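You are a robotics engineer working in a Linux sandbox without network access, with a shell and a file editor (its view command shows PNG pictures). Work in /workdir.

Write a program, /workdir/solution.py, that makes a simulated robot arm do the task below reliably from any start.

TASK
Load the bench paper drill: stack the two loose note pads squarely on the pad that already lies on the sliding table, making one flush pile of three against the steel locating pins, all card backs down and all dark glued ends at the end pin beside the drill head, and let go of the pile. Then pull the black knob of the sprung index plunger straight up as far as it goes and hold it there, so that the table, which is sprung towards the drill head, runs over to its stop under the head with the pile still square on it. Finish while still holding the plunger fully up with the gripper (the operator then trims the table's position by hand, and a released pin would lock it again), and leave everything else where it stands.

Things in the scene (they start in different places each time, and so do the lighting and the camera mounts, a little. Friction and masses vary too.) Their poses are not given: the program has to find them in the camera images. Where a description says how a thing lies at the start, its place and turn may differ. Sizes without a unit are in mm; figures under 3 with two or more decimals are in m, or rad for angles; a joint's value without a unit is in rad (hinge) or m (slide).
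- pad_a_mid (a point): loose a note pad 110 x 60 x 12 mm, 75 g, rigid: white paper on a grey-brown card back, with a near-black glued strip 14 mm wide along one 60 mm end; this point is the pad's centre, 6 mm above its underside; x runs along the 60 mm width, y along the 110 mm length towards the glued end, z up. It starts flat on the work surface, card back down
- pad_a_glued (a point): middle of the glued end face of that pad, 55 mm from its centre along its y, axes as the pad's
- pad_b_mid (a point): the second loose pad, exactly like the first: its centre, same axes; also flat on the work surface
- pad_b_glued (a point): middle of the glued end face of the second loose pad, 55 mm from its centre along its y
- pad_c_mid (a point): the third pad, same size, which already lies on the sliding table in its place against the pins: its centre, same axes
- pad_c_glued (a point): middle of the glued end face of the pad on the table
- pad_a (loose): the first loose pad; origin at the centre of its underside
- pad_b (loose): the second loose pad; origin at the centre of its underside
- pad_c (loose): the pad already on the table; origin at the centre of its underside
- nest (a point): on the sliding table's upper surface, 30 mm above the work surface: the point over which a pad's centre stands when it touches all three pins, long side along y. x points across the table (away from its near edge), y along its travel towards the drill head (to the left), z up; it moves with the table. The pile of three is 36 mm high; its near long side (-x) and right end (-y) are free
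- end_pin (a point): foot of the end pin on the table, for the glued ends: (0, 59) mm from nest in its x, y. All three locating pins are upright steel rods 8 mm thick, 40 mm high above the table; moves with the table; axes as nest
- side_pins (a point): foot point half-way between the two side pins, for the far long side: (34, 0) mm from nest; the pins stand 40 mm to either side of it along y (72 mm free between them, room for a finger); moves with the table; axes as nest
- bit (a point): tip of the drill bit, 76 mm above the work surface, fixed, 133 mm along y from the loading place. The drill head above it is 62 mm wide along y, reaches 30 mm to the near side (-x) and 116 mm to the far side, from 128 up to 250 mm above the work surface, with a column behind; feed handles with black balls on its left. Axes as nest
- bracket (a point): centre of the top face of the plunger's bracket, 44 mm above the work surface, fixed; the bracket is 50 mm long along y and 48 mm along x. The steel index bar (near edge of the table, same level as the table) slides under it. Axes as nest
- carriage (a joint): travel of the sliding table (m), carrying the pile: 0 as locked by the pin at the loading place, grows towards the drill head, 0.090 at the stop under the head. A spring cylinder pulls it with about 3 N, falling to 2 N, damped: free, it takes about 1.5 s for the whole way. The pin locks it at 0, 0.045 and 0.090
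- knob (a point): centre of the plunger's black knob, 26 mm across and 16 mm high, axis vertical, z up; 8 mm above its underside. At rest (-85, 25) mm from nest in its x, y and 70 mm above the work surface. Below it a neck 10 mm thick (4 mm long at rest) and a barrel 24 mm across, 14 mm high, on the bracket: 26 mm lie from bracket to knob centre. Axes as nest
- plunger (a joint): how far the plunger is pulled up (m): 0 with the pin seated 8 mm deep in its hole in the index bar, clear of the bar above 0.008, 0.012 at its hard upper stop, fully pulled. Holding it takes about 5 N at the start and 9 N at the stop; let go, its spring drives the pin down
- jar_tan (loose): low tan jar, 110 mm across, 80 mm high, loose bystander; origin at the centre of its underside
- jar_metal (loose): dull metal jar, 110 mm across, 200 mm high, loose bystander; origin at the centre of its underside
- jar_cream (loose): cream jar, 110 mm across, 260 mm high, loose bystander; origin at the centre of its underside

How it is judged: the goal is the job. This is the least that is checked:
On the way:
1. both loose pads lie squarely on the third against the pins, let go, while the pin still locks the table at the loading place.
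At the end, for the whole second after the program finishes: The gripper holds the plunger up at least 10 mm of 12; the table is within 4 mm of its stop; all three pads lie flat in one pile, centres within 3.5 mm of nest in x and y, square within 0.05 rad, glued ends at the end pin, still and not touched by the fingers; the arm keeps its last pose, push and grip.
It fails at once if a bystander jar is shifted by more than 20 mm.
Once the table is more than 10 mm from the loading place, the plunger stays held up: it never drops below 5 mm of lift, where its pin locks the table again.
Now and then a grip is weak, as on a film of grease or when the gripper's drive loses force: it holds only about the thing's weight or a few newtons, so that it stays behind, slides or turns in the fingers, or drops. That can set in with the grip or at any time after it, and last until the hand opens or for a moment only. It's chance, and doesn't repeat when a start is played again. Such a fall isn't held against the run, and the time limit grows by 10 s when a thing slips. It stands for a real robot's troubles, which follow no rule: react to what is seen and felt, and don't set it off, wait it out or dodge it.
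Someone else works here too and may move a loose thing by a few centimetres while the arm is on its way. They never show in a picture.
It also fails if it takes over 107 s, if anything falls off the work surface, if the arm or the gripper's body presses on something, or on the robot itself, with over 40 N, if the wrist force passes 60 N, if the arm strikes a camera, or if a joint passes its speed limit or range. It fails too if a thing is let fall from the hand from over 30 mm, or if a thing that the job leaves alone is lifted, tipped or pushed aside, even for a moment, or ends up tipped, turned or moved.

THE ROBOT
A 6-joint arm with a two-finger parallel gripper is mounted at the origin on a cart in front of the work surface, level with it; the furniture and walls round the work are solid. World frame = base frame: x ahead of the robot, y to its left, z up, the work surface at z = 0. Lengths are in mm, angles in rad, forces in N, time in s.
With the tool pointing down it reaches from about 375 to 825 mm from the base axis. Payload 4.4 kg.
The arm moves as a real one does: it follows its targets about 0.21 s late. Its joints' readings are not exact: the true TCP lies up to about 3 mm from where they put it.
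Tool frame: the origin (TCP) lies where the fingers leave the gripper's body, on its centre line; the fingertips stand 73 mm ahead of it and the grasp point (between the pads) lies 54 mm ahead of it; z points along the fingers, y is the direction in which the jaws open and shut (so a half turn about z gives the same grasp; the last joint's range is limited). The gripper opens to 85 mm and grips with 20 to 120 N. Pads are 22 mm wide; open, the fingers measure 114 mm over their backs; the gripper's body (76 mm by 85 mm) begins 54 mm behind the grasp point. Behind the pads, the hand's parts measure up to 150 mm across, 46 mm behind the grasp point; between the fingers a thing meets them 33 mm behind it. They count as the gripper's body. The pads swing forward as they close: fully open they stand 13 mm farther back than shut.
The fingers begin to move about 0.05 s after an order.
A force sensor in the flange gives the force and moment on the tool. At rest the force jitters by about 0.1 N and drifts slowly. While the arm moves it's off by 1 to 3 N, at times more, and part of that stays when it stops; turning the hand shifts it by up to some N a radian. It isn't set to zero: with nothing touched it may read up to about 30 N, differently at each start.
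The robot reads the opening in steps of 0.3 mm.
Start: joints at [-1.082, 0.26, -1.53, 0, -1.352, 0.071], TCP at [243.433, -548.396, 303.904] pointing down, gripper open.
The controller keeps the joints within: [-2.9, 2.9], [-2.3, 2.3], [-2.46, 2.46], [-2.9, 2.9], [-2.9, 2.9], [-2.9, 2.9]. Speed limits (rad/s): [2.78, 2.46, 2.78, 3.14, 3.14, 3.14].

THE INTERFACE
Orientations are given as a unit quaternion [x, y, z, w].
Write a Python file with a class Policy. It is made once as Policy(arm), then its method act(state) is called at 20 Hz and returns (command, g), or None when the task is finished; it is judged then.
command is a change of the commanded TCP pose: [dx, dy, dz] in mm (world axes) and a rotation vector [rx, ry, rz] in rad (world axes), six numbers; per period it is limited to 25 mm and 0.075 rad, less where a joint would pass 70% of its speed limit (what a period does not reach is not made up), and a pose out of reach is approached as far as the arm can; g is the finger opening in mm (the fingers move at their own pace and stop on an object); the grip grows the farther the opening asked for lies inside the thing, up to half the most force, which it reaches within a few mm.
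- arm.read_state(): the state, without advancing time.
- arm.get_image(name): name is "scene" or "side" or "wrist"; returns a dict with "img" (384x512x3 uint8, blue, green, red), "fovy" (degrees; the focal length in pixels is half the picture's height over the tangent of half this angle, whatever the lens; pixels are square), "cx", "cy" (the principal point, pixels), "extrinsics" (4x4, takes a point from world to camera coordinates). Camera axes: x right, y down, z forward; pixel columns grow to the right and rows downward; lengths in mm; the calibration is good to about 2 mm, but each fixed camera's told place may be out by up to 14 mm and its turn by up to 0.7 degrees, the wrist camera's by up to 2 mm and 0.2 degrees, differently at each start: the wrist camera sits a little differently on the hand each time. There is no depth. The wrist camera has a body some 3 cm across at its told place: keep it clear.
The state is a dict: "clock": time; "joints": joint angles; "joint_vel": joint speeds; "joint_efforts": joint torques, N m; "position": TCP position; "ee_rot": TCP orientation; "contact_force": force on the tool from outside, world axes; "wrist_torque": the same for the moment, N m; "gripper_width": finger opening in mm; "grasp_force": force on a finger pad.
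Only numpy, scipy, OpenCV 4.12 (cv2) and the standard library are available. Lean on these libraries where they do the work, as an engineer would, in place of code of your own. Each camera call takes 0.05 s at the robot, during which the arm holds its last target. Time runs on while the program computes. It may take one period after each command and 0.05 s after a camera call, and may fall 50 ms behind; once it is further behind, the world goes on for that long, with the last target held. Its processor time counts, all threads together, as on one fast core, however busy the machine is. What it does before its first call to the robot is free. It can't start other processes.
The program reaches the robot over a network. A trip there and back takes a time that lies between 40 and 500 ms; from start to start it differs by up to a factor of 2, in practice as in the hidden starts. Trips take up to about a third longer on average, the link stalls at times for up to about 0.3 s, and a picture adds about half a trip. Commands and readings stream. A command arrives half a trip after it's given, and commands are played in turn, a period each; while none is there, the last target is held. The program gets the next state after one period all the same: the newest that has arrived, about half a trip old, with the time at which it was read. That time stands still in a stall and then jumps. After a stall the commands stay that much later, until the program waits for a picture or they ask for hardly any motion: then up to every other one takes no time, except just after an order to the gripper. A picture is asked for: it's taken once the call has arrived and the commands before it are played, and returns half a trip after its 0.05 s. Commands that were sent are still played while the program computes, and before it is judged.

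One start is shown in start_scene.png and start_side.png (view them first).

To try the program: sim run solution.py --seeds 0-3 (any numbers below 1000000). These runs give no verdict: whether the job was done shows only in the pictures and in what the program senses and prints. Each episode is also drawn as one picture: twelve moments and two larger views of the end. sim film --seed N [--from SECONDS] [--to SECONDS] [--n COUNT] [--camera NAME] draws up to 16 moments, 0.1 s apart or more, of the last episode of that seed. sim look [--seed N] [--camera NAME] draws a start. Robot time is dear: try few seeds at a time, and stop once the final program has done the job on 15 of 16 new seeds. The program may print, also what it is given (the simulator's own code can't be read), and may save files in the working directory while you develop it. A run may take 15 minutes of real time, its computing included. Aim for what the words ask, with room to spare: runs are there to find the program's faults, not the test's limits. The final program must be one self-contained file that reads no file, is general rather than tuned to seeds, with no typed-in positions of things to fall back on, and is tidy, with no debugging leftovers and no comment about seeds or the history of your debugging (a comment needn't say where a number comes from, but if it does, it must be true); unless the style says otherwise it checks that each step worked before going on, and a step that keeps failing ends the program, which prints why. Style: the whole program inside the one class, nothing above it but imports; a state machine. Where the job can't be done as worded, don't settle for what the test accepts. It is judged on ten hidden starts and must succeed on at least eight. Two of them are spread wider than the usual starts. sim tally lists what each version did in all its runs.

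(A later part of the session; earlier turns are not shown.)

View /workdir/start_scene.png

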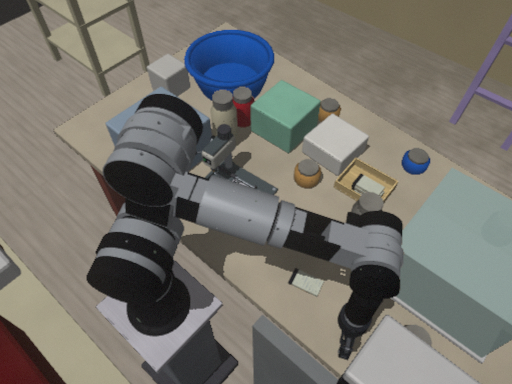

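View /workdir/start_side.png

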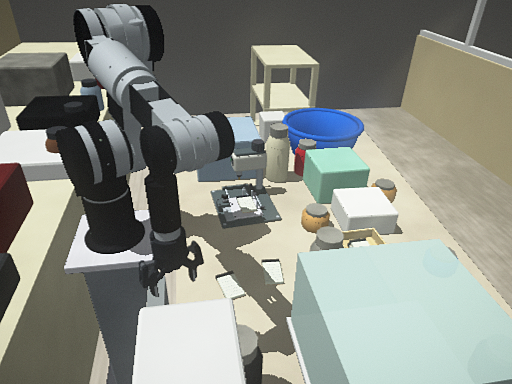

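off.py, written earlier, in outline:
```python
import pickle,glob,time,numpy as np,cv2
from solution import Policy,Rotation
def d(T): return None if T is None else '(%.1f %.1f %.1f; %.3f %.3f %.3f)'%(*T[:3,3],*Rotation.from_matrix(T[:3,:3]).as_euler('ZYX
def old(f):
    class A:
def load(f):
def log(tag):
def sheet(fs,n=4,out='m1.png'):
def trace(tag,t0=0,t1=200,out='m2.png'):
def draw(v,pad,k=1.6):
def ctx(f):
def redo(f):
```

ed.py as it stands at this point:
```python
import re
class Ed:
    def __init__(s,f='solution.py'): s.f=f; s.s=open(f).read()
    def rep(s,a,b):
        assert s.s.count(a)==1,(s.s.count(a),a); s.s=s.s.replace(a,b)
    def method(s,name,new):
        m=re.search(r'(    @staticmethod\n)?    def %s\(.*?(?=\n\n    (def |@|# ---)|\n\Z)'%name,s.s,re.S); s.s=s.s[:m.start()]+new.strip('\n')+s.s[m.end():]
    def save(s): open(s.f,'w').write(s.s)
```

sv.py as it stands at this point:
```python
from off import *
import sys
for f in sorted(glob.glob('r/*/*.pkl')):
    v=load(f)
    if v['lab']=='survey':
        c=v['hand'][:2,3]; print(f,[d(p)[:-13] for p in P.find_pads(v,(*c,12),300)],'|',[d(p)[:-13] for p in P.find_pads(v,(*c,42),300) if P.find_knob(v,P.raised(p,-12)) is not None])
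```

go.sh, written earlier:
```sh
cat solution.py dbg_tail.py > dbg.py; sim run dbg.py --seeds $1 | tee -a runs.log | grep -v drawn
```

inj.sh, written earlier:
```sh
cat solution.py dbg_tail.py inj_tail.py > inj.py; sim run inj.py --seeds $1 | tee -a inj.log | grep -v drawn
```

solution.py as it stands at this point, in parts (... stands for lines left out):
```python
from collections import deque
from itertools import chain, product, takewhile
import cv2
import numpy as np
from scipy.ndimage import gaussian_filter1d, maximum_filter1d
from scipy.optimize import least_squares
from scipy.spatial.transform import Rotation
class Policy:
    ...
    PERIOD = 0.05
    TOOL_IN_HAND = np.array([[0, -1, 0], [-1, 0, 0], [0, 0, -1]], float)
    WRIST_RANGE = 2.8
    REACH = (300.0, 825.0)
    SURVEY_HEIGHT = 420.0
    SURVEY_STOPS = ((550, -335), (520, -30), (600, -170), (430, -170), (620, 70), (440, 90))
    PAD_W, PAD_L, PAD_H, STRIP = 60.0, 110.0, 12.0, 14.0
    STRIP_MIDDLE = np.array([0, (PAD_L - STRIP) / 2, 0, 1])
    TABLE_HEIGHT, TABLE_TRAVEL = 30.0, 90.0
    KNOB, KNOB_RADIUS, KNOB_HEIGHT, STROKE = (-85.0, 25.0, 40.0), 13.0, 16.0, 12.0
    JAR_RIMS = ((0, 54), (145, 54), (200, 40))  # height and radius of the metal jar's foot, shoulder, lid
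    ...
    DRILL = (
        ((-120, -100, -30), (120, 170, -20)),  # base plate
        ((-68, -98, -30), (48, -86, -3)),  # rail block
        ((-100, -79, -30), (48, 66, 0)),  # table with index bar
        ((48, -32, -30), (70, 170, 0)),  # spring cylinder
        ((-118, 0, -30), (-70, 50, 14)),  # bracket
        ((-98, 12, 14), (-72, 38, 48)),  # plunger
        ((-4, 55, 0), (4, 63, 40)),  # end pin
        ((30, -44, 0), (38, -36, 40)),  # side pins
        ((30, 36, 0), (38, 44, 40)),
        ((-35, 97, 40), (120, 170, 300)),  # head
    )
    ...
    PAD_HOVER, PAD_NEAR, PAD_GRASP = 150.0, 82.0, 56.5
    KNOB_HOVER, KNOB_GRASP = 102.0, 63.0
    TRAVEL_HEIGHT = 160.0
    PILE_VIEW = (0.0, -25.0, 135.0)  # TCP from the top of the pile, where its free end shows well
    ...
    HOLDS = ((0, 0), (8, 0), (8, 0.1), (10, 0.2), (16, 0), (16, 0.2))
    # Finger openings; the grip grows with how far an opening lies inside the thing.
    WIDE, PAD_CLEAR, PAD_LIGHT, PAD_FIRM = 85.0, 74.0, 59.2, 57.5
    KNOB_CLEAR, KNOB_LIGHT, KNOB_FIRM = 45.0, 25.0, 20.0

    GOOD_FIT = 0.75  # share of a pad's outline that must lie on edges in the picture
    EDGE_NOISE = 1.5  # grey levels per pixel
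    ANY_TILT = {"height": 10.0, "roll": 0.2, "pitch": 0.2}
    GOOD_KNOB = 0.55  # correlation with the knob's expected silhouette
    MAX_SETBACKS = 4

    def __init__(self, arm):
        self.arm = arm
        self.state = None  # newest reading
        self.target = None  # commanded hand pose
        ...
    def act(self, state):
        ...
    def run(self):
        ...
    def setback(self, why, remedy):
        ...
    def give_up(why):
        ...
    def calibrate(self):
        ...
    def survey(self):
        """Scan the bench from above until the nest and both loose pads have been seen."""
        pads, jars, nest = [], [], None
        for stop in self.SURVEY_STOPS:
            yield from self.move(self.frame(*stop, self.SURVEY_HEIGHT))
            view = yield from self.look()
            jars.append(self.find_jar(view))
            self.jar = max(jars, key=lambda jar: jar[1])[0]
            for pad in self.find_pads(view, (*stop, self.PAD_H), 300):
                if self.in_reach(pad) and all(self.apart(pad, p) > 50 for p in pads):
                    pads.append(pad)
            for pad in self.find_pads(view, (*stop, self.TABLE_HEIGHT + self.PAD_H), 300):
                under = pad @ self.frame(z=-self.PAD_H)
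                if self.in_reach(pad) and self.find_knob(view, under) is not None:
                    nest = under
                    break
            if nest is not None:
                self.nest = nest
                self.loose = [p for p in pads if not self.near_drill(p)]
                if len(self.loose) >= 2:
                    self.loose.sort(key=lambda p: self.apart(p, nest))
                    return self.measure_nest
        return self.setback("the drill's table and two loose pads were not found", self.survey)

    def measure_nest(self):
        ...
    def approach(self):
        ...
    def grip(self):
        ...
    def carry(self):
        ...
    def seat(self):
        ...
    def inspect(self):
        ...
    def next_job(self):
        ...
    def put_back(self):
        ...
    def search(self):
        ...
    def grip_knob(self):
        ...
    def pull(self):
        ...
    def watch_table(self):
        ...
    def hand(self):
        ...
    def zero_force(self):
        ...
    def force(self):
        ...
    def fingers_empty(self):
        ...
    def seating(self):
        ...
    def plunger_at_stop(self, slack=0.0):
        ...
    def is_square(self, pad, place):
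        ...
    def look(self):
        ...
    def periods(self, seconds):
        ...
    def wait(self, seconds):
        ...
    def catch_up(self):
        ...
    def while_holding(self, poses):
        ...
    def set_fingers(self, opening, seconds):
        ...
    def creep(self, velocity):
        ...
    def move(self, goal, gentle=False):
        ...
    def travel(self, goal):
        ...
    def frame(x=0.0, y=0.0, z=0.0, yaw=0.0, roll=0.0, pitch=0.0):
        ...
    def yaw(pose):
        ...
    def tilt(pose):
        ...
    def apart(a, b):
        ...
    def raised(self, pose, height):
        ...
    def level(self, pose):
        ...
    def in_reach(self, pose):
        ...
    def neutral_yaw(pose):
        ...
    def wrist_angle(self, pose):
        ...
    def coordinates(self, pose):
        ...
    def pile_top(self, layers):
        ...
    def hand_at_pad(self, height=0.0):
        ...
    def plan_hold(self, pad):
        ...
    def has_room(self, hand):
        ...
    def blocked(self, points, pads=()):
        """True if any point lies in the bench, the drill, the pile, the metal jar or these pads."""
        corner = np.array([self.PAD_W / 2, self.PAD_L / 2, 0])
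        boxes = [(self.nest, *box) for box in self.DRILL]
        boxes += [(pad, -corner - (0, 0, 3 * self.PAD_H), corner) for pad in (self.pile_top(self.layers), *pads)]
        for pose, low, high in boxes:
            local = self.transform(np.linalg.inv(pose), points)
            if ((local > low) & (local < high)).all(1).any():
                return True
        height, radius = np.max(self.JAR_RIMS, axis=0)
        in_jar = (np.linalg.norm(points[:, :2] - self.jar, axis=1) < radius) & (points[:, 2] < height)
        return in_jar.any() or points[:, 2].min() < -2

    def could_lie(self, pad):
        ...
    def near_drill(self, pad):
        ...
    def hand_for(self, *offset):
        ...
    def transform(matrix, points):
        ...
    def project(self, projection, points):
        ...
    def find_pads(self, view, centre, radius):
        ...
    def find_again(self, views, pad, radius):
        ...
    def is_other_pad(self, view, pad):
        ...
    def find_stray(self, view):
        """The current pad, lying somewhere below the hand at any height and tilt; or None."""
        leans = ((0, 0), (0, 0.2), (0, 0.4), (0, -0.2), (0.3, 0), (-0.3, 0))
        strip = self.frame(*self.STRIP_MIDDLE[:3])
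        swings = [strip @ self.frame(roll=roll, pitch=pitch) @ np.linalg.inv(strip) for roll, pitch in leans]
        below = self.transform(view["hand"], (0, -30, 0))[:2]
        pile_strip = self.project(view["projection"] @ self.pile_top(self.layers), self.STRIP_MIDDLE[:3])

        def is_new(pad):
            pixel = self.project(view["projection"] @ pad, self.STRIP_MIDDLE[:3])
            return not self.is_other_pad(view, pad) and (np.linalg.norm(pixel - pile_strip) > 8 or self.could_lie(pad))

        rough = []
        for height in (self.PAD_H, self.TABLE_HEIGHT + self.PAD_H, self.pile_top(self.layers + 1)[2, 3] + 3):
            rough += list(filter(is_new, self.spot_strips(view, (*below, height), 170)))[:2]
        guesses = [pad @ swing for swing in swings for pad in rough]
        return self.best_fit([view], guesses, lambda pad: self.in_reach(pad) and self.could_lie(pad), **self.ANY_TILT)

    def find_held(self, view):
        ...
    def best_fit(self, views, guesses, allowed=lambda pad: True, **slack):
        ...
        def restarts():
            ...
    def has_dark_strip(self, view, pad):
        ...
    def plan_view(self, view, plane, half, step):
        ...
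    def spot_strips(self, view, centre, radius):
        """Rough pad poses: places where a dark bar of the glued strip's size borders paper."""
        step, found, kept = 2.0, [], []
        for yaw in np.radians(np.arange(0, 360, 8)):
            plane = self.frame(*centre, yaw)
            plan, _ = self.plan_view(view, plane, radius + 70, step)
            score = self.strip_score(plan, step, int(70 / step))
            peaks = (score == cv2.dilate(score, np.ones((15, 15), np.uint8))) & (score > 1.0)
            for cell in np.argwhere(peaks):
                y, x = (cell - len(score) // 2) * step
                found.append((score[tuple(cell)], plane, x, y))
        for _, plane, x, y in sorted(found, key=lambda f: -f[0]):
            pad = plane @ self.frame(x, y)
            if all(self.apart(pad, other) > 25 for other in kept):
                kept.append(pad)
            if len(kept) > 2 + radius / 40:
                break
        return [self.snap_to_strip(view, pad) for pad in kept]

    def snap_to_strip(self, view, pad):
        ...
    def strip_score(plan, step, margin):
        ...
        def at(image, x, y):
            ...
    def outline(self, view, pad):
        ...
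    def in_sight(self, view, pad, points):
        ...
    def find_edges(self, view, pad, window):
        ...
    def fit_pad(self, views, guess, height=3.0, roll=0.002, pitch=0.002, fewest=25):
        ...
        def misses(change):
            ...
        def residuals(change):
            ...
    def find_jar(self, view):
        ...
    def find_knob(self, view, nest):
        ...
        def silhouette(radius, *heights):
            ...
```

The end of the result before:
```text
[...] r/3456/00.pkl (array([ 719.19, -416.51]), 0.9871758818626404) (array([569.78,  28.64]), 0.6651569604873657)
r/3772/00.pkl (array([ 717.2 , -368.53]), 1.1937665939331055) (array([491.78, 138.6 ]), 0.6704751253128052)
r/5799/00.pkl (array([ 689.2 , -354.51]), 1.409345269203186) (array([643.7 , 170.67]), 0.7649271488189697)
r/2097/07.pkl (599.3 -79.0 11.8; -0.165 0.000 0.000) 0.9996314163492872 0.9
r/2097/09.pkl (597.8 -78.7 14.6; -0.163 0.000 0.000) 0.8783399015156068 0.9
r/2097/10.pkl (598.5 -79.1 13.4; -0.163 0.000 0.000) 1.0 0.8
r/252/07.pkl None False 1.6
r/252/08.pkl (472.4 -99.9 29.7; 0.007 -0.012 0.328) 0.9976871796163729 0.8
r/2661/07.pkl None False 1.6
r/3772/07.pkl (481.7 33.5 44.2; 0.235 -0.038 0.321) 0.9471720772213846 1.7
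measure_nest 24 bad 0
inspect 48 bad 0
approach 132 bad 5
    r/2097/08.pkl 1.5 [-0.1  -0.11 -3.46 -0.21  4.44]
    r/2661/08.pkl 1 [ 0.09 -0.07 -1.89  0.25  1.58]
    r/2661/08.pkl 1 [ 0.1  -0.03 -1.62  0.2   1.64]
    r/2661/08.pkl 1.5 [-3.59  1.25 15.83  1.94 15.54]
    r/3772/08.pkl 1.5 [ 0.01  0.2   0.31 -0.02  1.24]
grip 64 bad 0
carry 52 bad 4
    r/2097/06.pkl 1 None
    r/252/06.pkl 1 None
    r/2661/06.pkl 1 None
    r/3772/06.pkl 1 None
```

```bash
cd /workdir; export OMP_NUM_THREADS=1 OPENBLAS_NUM_THREADS=1; cat > t8.py <<'E'
from off import *
for f,T in (('252/07',P.frame(473.8,-100.2,29.4,.016,.01,.337)),('2661/07',P.frame(521.5,48.1,52.7,-.092)),('2661/08',P.frame(521.5,48.1,52.7,-.092))):
    v=ctx(f'r/{f}.pkl'); a,b=P.fit_pad([v],T,**P.ANY_TILT); print(f,d(a),b,P.could_lie(a),P.has_dark_strip(v,a),'strip',(T@P.STRIP_MIDDLE))
    for h in (12,42,56):
        cs=P.spot_strips(v,(*P.transform(v['hand'],(0,-30,0))[:2],h),170)
        for i,c in enumerate(cs[:5]):
            print('  ',h,i,(c@P.STRIP_MIDDLE)[:2],'%.2f'%P.yaw(c),end=' ')
            if P.apart(c,T)<25:
                S=P.frame(y=48); print([round(P.fit_pad([v],c@S@P.frame(pitch=p)@np.linalg.inv(S),**P.ANY_TILT)[1],2).item() for p in (0,.1,.2,.3,.4)],end='')
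            print()
E
python3 t8.py
```

```text
252/07 (473.1 -100.0 29.6; 0.018 0.015 0.334) 0.9956297650615934 True True strip [473.23 -54.9   45.27   1.  ]
   12 0 [377.08  47.81] 1.71 
   12 1 [581.24  67.98] -1.54 
   12 2 [ 571.95 -133.94] 0.34 
   12 3 [475.57 -43.24] -3.12 
   12 4 [ 571.35 -134.41] -2.79 
   42 0 [386.29  31.46] 1.74 
   42 1 [572.05  50.92] -1.60 
   42 2 [472.46 -53.61] 0.03 [0.98, 0.99, 0.99, 1.0, 1.0]
   42 3 [381.25  31.01] -1.03 
   42 4 [581.38  48.96] 1.03 
   56 0 [390.59  24.43] 1.74 
   56 1 [567.2   42.23] -1.60 
   56 2 [577.16  41.02] 1.03 
   56 3 [473.45 -57.54] 0.00 [0.92, 1.0, 1.0, 0.98, 0.99]
   56 4 [520.28  72.6 ] 0.10 
2661/07 (521.9 48.3 52.1; -0.093 -0.004 0.009) 0.9912158894188787 True True strip [525.91  95.9   52.7    1.  ]
   12 0 [664.76 114.23] -1.79 
   12 1 [458.44 143.61] -1.26 
   12 2 [523.12 120.47] -0.12 
   12 3 [551.17 124.29] 0.31 
   12 4 [464.39 141.88] 1.55 
   42 0 [650.58  98.99] -1.82 
   42 1 [464.   126.49] -1.26 
   42 2 [526.36 102.64] -0.09 [0.99, 0.99, 1.0, 1.0, 0.69]
   42 3 [522.62 111.2 ] -2.84 
   42 4 [538.17 102.17] 0.02 [0.52, 0.51, 0.51, 0.49, 0.49]
   56 0 [649.76 104.04] -2.16 
   56 1 [467.2  116.92] -1.28 
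   56 2 [526.32  99.43] -2.97 
   56 3 [526.16  93.64] -0.09 [0.99, 0.94, 0.94, 0.94, 0.64]
   56 4 [653.9   89.16] 0.78 
2661/08 (521.5 48.2 52.0; -0.091 -0.003 0.012) 0.9783369272056133 True True strip [525.91  95.9   52.7    1.  ]
   12 0 [524.29 118.61] -0.10 [0.79, 0.76, 0.8, 0.78, 0.9]
   12 1 [623.31 127.29] 0.79 
   12 2 [555.77 122.48] 0.37 
   12 3 [543.86 136.22] 3.01 
   12 4 [521.14 131.19] -2.77 
   42 0 [525.62 101.49] -0.10 [0.81, 0.89, 0.9, 0.88, 0.9]
   42 1 [537.45 101.44] 0.02 [0.43, 0.46, 0.84, 0.87, 0.83]
   42 2 [522.07 111.39] -2.82 
   42 3 [603.55 115.15] -2.08 
   42 4 [542.51 115.48] 2.98 
   56 0 [525.61  93.76] -0.09 [0.98, 0.98, 0.98, 0.98, 0.9]
   56 1 [523.38 102.09] -2.87 
   56 2 [530.9   93.39] 0.02 [0.51, 0.58, 0.56, 0.55, 0.63]
   56 3 [597.88 109.86] -2.14 
   56 4 [538.47 106.11] 2.98
```

```bash
cd /workdir; export OMP_NUM_THREADS=1 OPENBLAS_NUM_THREADS=1; python3 - <<'E'
from ed import Ed
e=Ed()
e.rep("key=lambda f: -f[0]):","key=lambda f: -f[0])[:200]:")
e.rep("for other in kept):","for other in kept) and self.has_dark_strip(view, pad):")
e.rep("leans = ((0, 0), (0, 0.2), (0, 0.4), (0, -0.2), (0.3, 0), (-0.3, 0))","leans = ((0, 0), (0, 0.3), (0.3, 0), (-0.3, 0), (0, -0.25))")
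e.rep("170)))[:2]","170)))[:3]")
e.rep('''            jars.append(self.find_jar(view))
            self.jar = max(jars, key=lambda jar: jar[1])[0]
''','''            jar, score = self.find_jar(view)
            if score > jar_score:
                self.jar, jar_score = jar, score
''')
e.rep("pads, jars, nest = [], [], None","pads, nest, jar_score = [], None, self.GOOD_JAR")
e.rep('''    GOOD_KNOB =''','''    GOOD_JAR = 1.0  # each of its three rims scores up to 1
    GOOD_KNOB =''')
e.rep('''        height, radius = np.max(self.JAR_RIMS, axis=0)
        in_jar = (np.linalg.norm(points[:, :2] - self.jar, axis=1) < radius) & (points[:, 2] < height)
        return in_jar.any() or points[:, 2].min() < -2''','''        if self.jar is not None:
            height, radius = np.max(self.JAR_RIMS, axis=0)
            if ((np.linalg.norm(points[:, :2] - self.jar, axis=1) < radius) & (points[:, 2] < height)).any():
                return True
        return points[:, 2].min() < -2''')
e.save()
from off import *
for f in sorted(glob.glob('r/*/*.pkl')):
    if load(f)['lab']=='search': t=time.time(); v,p=redo(f); print(f,d(p),p is not None and P.fit_pad([v],p)[1],round(time.time()-t,1))
E
python3 sv.py
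cat > inj_tail.py <<'E'

_Q=Policy
class Policy(_Q):
    def plan_hold(s,pad):
        real=s.jar; s.jar=(pad@[-9,-128 if s.layers==1 else -142,0,1])[:2]
        r=_Q.plan_hold(s,pad); s.jar=real; return r
E
bash inj.sh 13; bash go.sh 14-17
```

```text
r/2097/07.pkl (599.3 -79.0 11.8; -0.165 0.000 0.000) 0.9996314163492872 0.8
r/2097/09.pkl (597.8 -78.7 14.9; -0.162 0.000 0.000) 0.8783155593128898 0.9
r/2097/10.pkl (598.5 -79.1 13.4; -0.163 0.000 0.000) 1.0 0.7
r/252/07.pkl (473.0 -100.4 30.7; -0.002 -0.041 0.331) 0.9822440918529323 0.9
r/252/08.pkl (472.4 -99.9 29.7; 0.007 -0.012 0.328) 0.9976871796163729 0.8
r/2661/07.pkl (522.0 48.1 52.8; -0.092 0.000 0.000) 0.9765611876579576 0.9
r/3772/07.pkl (481.7 33.4 44.4; 0.235 -0.038 0.322) 0.9443450082010871 2.0
r/2097/00.pkl ['(377.1 -265.0 12.0; -0.357', '(628.0 -168.5 12.0; -0.293'] | []
r/2097/01.pkl ['(569.2 103.5 12.0; -0.108', '(625.8 -168.8 12.0; -0.295'] | ['(563.0 86.8 42.0; -0.106']
r/252/00.pkl ['(583.2 -191.6 12.0; 0.342', '(432.8 -173.6 12.0; -0.289'] | []
r/252/01.pkl ['(529.8 46.2 12.0; 0.101', '(580.4 -191.8 12.0; 0.343', '(429.8 -174.3 12.0; -0.288'] | ['(528.6 37.0 42.0; 0.101']
r/2661/00.pkl ['(357.5 -276.4 12.0; -0.271', '(574.0 -169.2 12.0; 0.471'] | []
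r/2661/01.pkl ['(571.4 -168.5 12.0; 0.463', '(536.9 84.3 12.0; -0.145'] | ['(537.3 68.3 42.0; -0.143']
r/3456/00.pkl ['(654.7 -224.5 12.0; -0.314', '(498.3 -292.3 12.0; 0.403'] | []
r/3456/01.pkl ['(585.9 11.1 12.0; -0.147'] | ['(583.6 -1.4 42.0; -0.143']
r/3772/00.pkl ['(451.1 -212.3 12.0; 0.240', '(571.4 -287.2 12.0; -0.055'] | []
r/3772/01.pkl ['(504.5 147.1 12.0; 0.109', '(448.2 -213.1 12.0; 0.240'] | ['(507.8 127.7 42.0; 0.113']
r/5799/00.pkl ['(433.6 -303.8 12.0; 0.251', '(529.6 -140.9 12.0; 0.025'] | []
r/5799/01.pkl ['(527.1 -140.9 12.0; 0.026', '(617.4 63.9 12.0; -0.195'] | ['(612.1 49.2 42.0; -0.197']
seed 13: ran (69.34 s, 3.48 s of it while the program computed)
  peaks (forces smoothed over 0.04 s; joint_speed as a share of its limit): {'wrist_N': 23.98, 'joint_speed': 0.58}; upsets: ['pad_a was moved 32 mm at 11.0 s']
  printed:
    TAG r/2204
    0.0 calibrate | 
    0.4 survey | #0 #1 knob [-85.  27.] jar [ 665.19 -375.46] nest (505.6 88.1 30.0; -0.098 0.000 0.000) ['(509.0 -177.0 12.0; 0.925 0.000 0.000)', '(693.8 -139.7 12.0; -0.203 0.000 0.000)']
    7.6 measure_nest | #2 q1.00/1 
    11.8 approach | #3 q0.98/2 #4 q0.99/1 (490.5 -204.7 12.4; 0.927 0.000 0.000)
    16.8 grip | #5 held (-1.3 -9.2 -61.1; 0.002 -0.000 0.201) gf 42
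    20.8 carry | #6 held (-1.2 -9.3 -61.0; 0.001 -0.000 0.202) gf 42
    24.4 seat | gap,push [-1.7  -1.52  0.97] [10.65  7.44  5.85] 
    31.6 inspect | #7 q0.97/1 off (1.0 0.3 0.3; 0.005 0.000 0.000) 
    34.0 approach | #8 q1.00/2 #9 q0.97/1 (696.1 -136.7 12.0; -0.203 0.000 0.000)
    38.9 grip | #10 held (-1.3 -7.5 -59.7; -0.004 0.001 0.101) gf 42
    42.9 carry | #11 held (-1.3 -7.5 -59.8; -0.003 0.001 0.102) gf 42
    46.5 seat | gap,push [-1.56 -1.59  0.98] [9.2  8.57 4.57] 
    53.5 inspect | #12 q0.98/1 off (1.1 0.4 -0.1; 0.004 0.000 0.000) 
    55.8 grip_knob | #13 knob [-84.25  25.25] 
    61.6 pull | lift 12.5 [  9.22  -0.91 -14.09]
    66.5 watch_table | #14 (-0.1 88.7 36.0; 0.005 0.000 0.000) q1.00 Done: the pile is under the drill head and the plunger is held at its stop
    lift 12.5 [ 11.84   0.27 -20.55]
1 run
seed 14: ran (80.94 s, 4.32 s of it while the program computed)
  peaks (forces smoothed over 0.04 s; joint_speed as a share of its limit): {'wrist_N': 32.2, 'joint_speed': 0.3}
  printed:
    TAG r/4817
    0.0 calibrate | 
    0.5 survey | #0 #1 knob [-83.25  27.  ] jar [ 675.21 -369.45] nest (644.7 102.8 30.0; 0.139 0.000 0.000) ['(609.0 -165.1 12.0; -0.158 0.000 0.000)', '(457.0 -240.3 12.0; -0.404 0.000 0.000)']
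    8.3 measure_nest | #2 q1.00/1 
    12.8 approach | #3 q0.99/1 #4 q0.98/1 (607.4 -164.0 11.6; -0.154 0.000 0.000)
    17.5 grip | #5 q0.99/2 22.7 s: the pad slipped as it was lifted; trying again
    held (0.0 0.0 -56.5; 0.000 0.000 0.000) gf 36
    22.7 approach | #6 q0.99/1 #7 q0.99/1 (605.9 -163.6 11.8; -0.155 0.000 0.000)
    26.7 grip | #8 held (-0.8 0.4 -58.0; -0.001 0.000 0.001) gf 45
    30.9 carry | #9 held (-0.7 0.4 -58.0; -0.002 0.001 0.002) gf 45
    34.4 seat | gap,push [-0.85 -1.61  1.  ] [10.49  9.95  5.6 ] 
    41.6 inspect | #10 q1.00/1 off (0.6 0.8 -0.2; -0.001 0.000 0.000) 
    44.0 approach | #11 q0.99/1 #12 q0.99/1 (456.6 -239.6 12.0; -0.400 0.000 0.000)
    49.0 grip | #13 held (-0.7 0.2 -57.5; -0.002 -0.000 0.000) gf 47
    53.2 carry | #14 held (-0.7 0.2 -57.5; -0.002 -0.000 0.000) gf 47
    57.1 seat | gap,push [-0.84 -1.69  0.95] [6.04 9.97 4.22] 
    64.5 inspect | #15 q0.95/7 off (0.7 0.6 0.1; -0.001 0.000 0.000) 
    66.9 grip_knob | #16 knob [-84.75  25.75] 
    72.8 pull | lift 12.4 [ 10.91   1.23 -13.51]
    77.9 watch_table | #17 (-0.4 89.1 36.0; -0.003 0.000 -0.000) q1.00 Done: the pile is under the drill head and the plunger is held at its stop
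    lift 12.7 [ 13.81   0.81 -29.1 ]
seed 15: ran (70.14 s, 4.84 s of it while the program computed)
  peaks (forces smoothed over 0.04 s; joint_speed as a share of its limit): {'wrist_N': 24.05, 'joint_speed': 0.35}
  printed:
    TAG r/1456
    0.0 calibrate | 
    0.5 survey | #0 #1 knob [-83.75  24.25] jar [ 709.21 -361.43] nest (547.9 7.2 30.0; -0.179 0.000 0.000) ['(472.4 -224.1 12.0; 0.310 0.000 0.000)', '(668.0 -210.2 12.0; 0.468 0.000 0.000)']
    8.0 measure_nest | #2 q0.92/6 
    12.1 approach | #3 q1.00/1 #4 q0.99/6 (471.0 -225.8 12.8; 0.312 0.000 0.000)
    16.7 grip | #5 q0.93/15 held (1.6 -0.1 -57.4; -0.003 0.000 0.000) gf 45
    21.1 carry | #6 held (1.5 -0.3 -57.1; -0.006 -0.000 0.001) gf 45
    24.8 seat | gap,push [-0.69 -1.66  0.78] [6.01 9.99 4.  ] 
    32.5 inspect | #7 q0.92/6 off (0.6 1.1 0.0; -0.000 0.000 0.000) 
    34.9 approach | #8 q0.99/2 #9 q0.98/1 (666.3 -210.0 12.5; 0.470 0.000 0.000)
    39.6 grip | #10 q0.91/15 held (1.6 0.3 -57.3; -0.004 0.000 0.000) gf 45
    43.8 carry | #11 held (1.6 0.1 -57.0; -0.004 -0.000 0.001) gf 45
    47.7 seat | gap,push [-0.82 -1.5   0.99] [7.98 7.55 5.1 ] 
    55.0 inspect | #12 q0.89/7 off (0.6 1.0 0.1; -0.003 0.000 0.000) 
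    57.4 grip_knob | #13 knob [-84.75  25.75] 
    63.2 pull | lift 12.5 [  5.52  -4.39 -13.72]
    67.2 watch_table | #14 (-0.4 89.1 36.0; -0.000 0.000 0.000) q0.90 Done: the pile is under the drill head and the plunger is held at its stop
    lift 12.5 [  7.82  -3.56 -23.16]
seed 16: ran (67.85 s, 3.76 s of it while the program computed)
  peaks (forces smoothed over 0.04 s; joint_speed as a share of its limit): {'wrist_N': 28.03, 'joint_speed': 0.53}; upsets: ['pad_a was moved 20 mm at 10.3 s']
  printed:
    TAG r/4397
    0.0 calibrate | 
    0.3 survey | #0 #1 knob [-84.25  27.25] jar [ 693.16 -387.45] nest (623.4 91.5 30.0; -0.066 0.000 0.000) ['(544.7 -115.5 12.0; 0.960 0.000 0.000)', '(520.1 -280.0 12.0; 0.098 0.000 0.000)']
    7.4 measure_nest | #2 q0.98/1 
    11.5 approach | #3 q0.99/3 #4 q0.98/1 (561.2 -121.3 12.8; 0.963 0.000 0.000)
    15.4 grip | #5 held (0.0 0.1 -57.7; -0.002 0.000 0.002) gf 45
    19.4 carry | #6 held (0.0 0.0 -57.6; 0.001 -0.000 0.004) gf 45
    22.4 seat | gap,push [-0.93 -2.02  0.98] [6.65 6.83 4.25] 
    30.3 inspect | #7 q1.00/1 off (0.6 1.4 -0.3; -0.002 0.000 0.000) 
    32.4 approach | #8 q0.99/1 #9 q0.97/1 (519.9 -280.7 12.5; 0.096 0.000 0.000)
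    36.8 grip | #10 held (0.1 0.3 -57.3; -0.004 0.001 0.001) gf 45
    40.7 carry | #11 held (0.2 0.2 -57.4; -0.003 0.001 0.002) gf 45
    44.3 seat | gap,push [-1.15 -2.12  0.99] [6.7  7.67 4.71] 
    52.0 inspect | #12 q0.99/1 off (0.6 1.3 -0.3; -0.004 0.000 0.000) 
    54.1 grip_knob | #13 knob [-84.75  26.5 ] 
    59.2 pull | lift 12.4 [ 10.48  -0.51 -16.  ]
    65.3 watch_table | #14 (-0.3 89.2 36.0; -0.009 0.000 -0.000) q1.00 Done: the pile is under the drill head and the plunger is held at its stop
    lift 12.5 [ 10.97  -0.79 -26.27]
seed 17: ran (69.19 s, 3.98 s of it while the program computed)
  peaks (forces smoothed over 0.04 s; joint_speed as a share of its limit): {'wrist_N': 24.5, 'joint_speed': 0.34}
  printed:
    TAG r/9522
    0.0 calibrate | 
    0.5 survey | #0 #1 knob [-84.25  27.5 ] jar [ 709.19 -401.45] nest (589.5 42.8 30.0; -0.056 0.000 0.000) ['(586.5 -152.5 12.0; -0.595 0.000 0.000)', '(449.7 -329.2 12.0; 0.395 0.000 0.000)']
    8.2 measure_nest | #2 q0.98/1 
    12.4 approach | #3 q0.97/10 #4 q0.97/6 (585.0 -152.3 12.6; -0.591 0.000 0.000)
    16.9 grip | #5 held (0.0 0.7 -57.5; -0.002 0.000 0.000) gf 45
    21.3 carry | #6 held (0.1 0.7 -57.5; -0.003 0.000 0.001) gf 45
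    24.5 seat | gap,push [-1.34 -1.7   0.93] [10.72  8.65  6.95] 
    31.5 inspect | #7 q0.99/1 off (0.9 1.0 -0.0; -0.001 0.000 0.000) 
    34.0 approach | #8 q0.99/1 #9 q1.00/1 (450.9 -330.2 12.8; 0.397 0.000 0.000)
    39.0 grip | #10 held (0.1 0.3 -57.5; -0.003 0.000 0.001) gf 45
    43.2 carry | #11 held (0.1 0.2 -57.5; -0.004 0.001 0.002) gf 45
    47.1 seat | gap,push [-1.43 -1.72  0.96] [10.16  8.    5.08] 
    54.0 inspect | #12 q0.97/1 off (1.1 1.0 -0.1; -0.002 0.000 0.000) 
    56.4 grip_knob | #13 knob [-84.25  26.  ] 
    62.1 pull | lift 12.5 [  5.59  -5.56 -13.8 ]
    66.2 watch_table | #14 (0.1 88.8 36.0; -0.002 0.000 0.000) q1.00 Done: the pile is under the drill head and the plunger is held at its stop
    lift 12.6 [  8.45  -5.2  -22.51]
4 run
```

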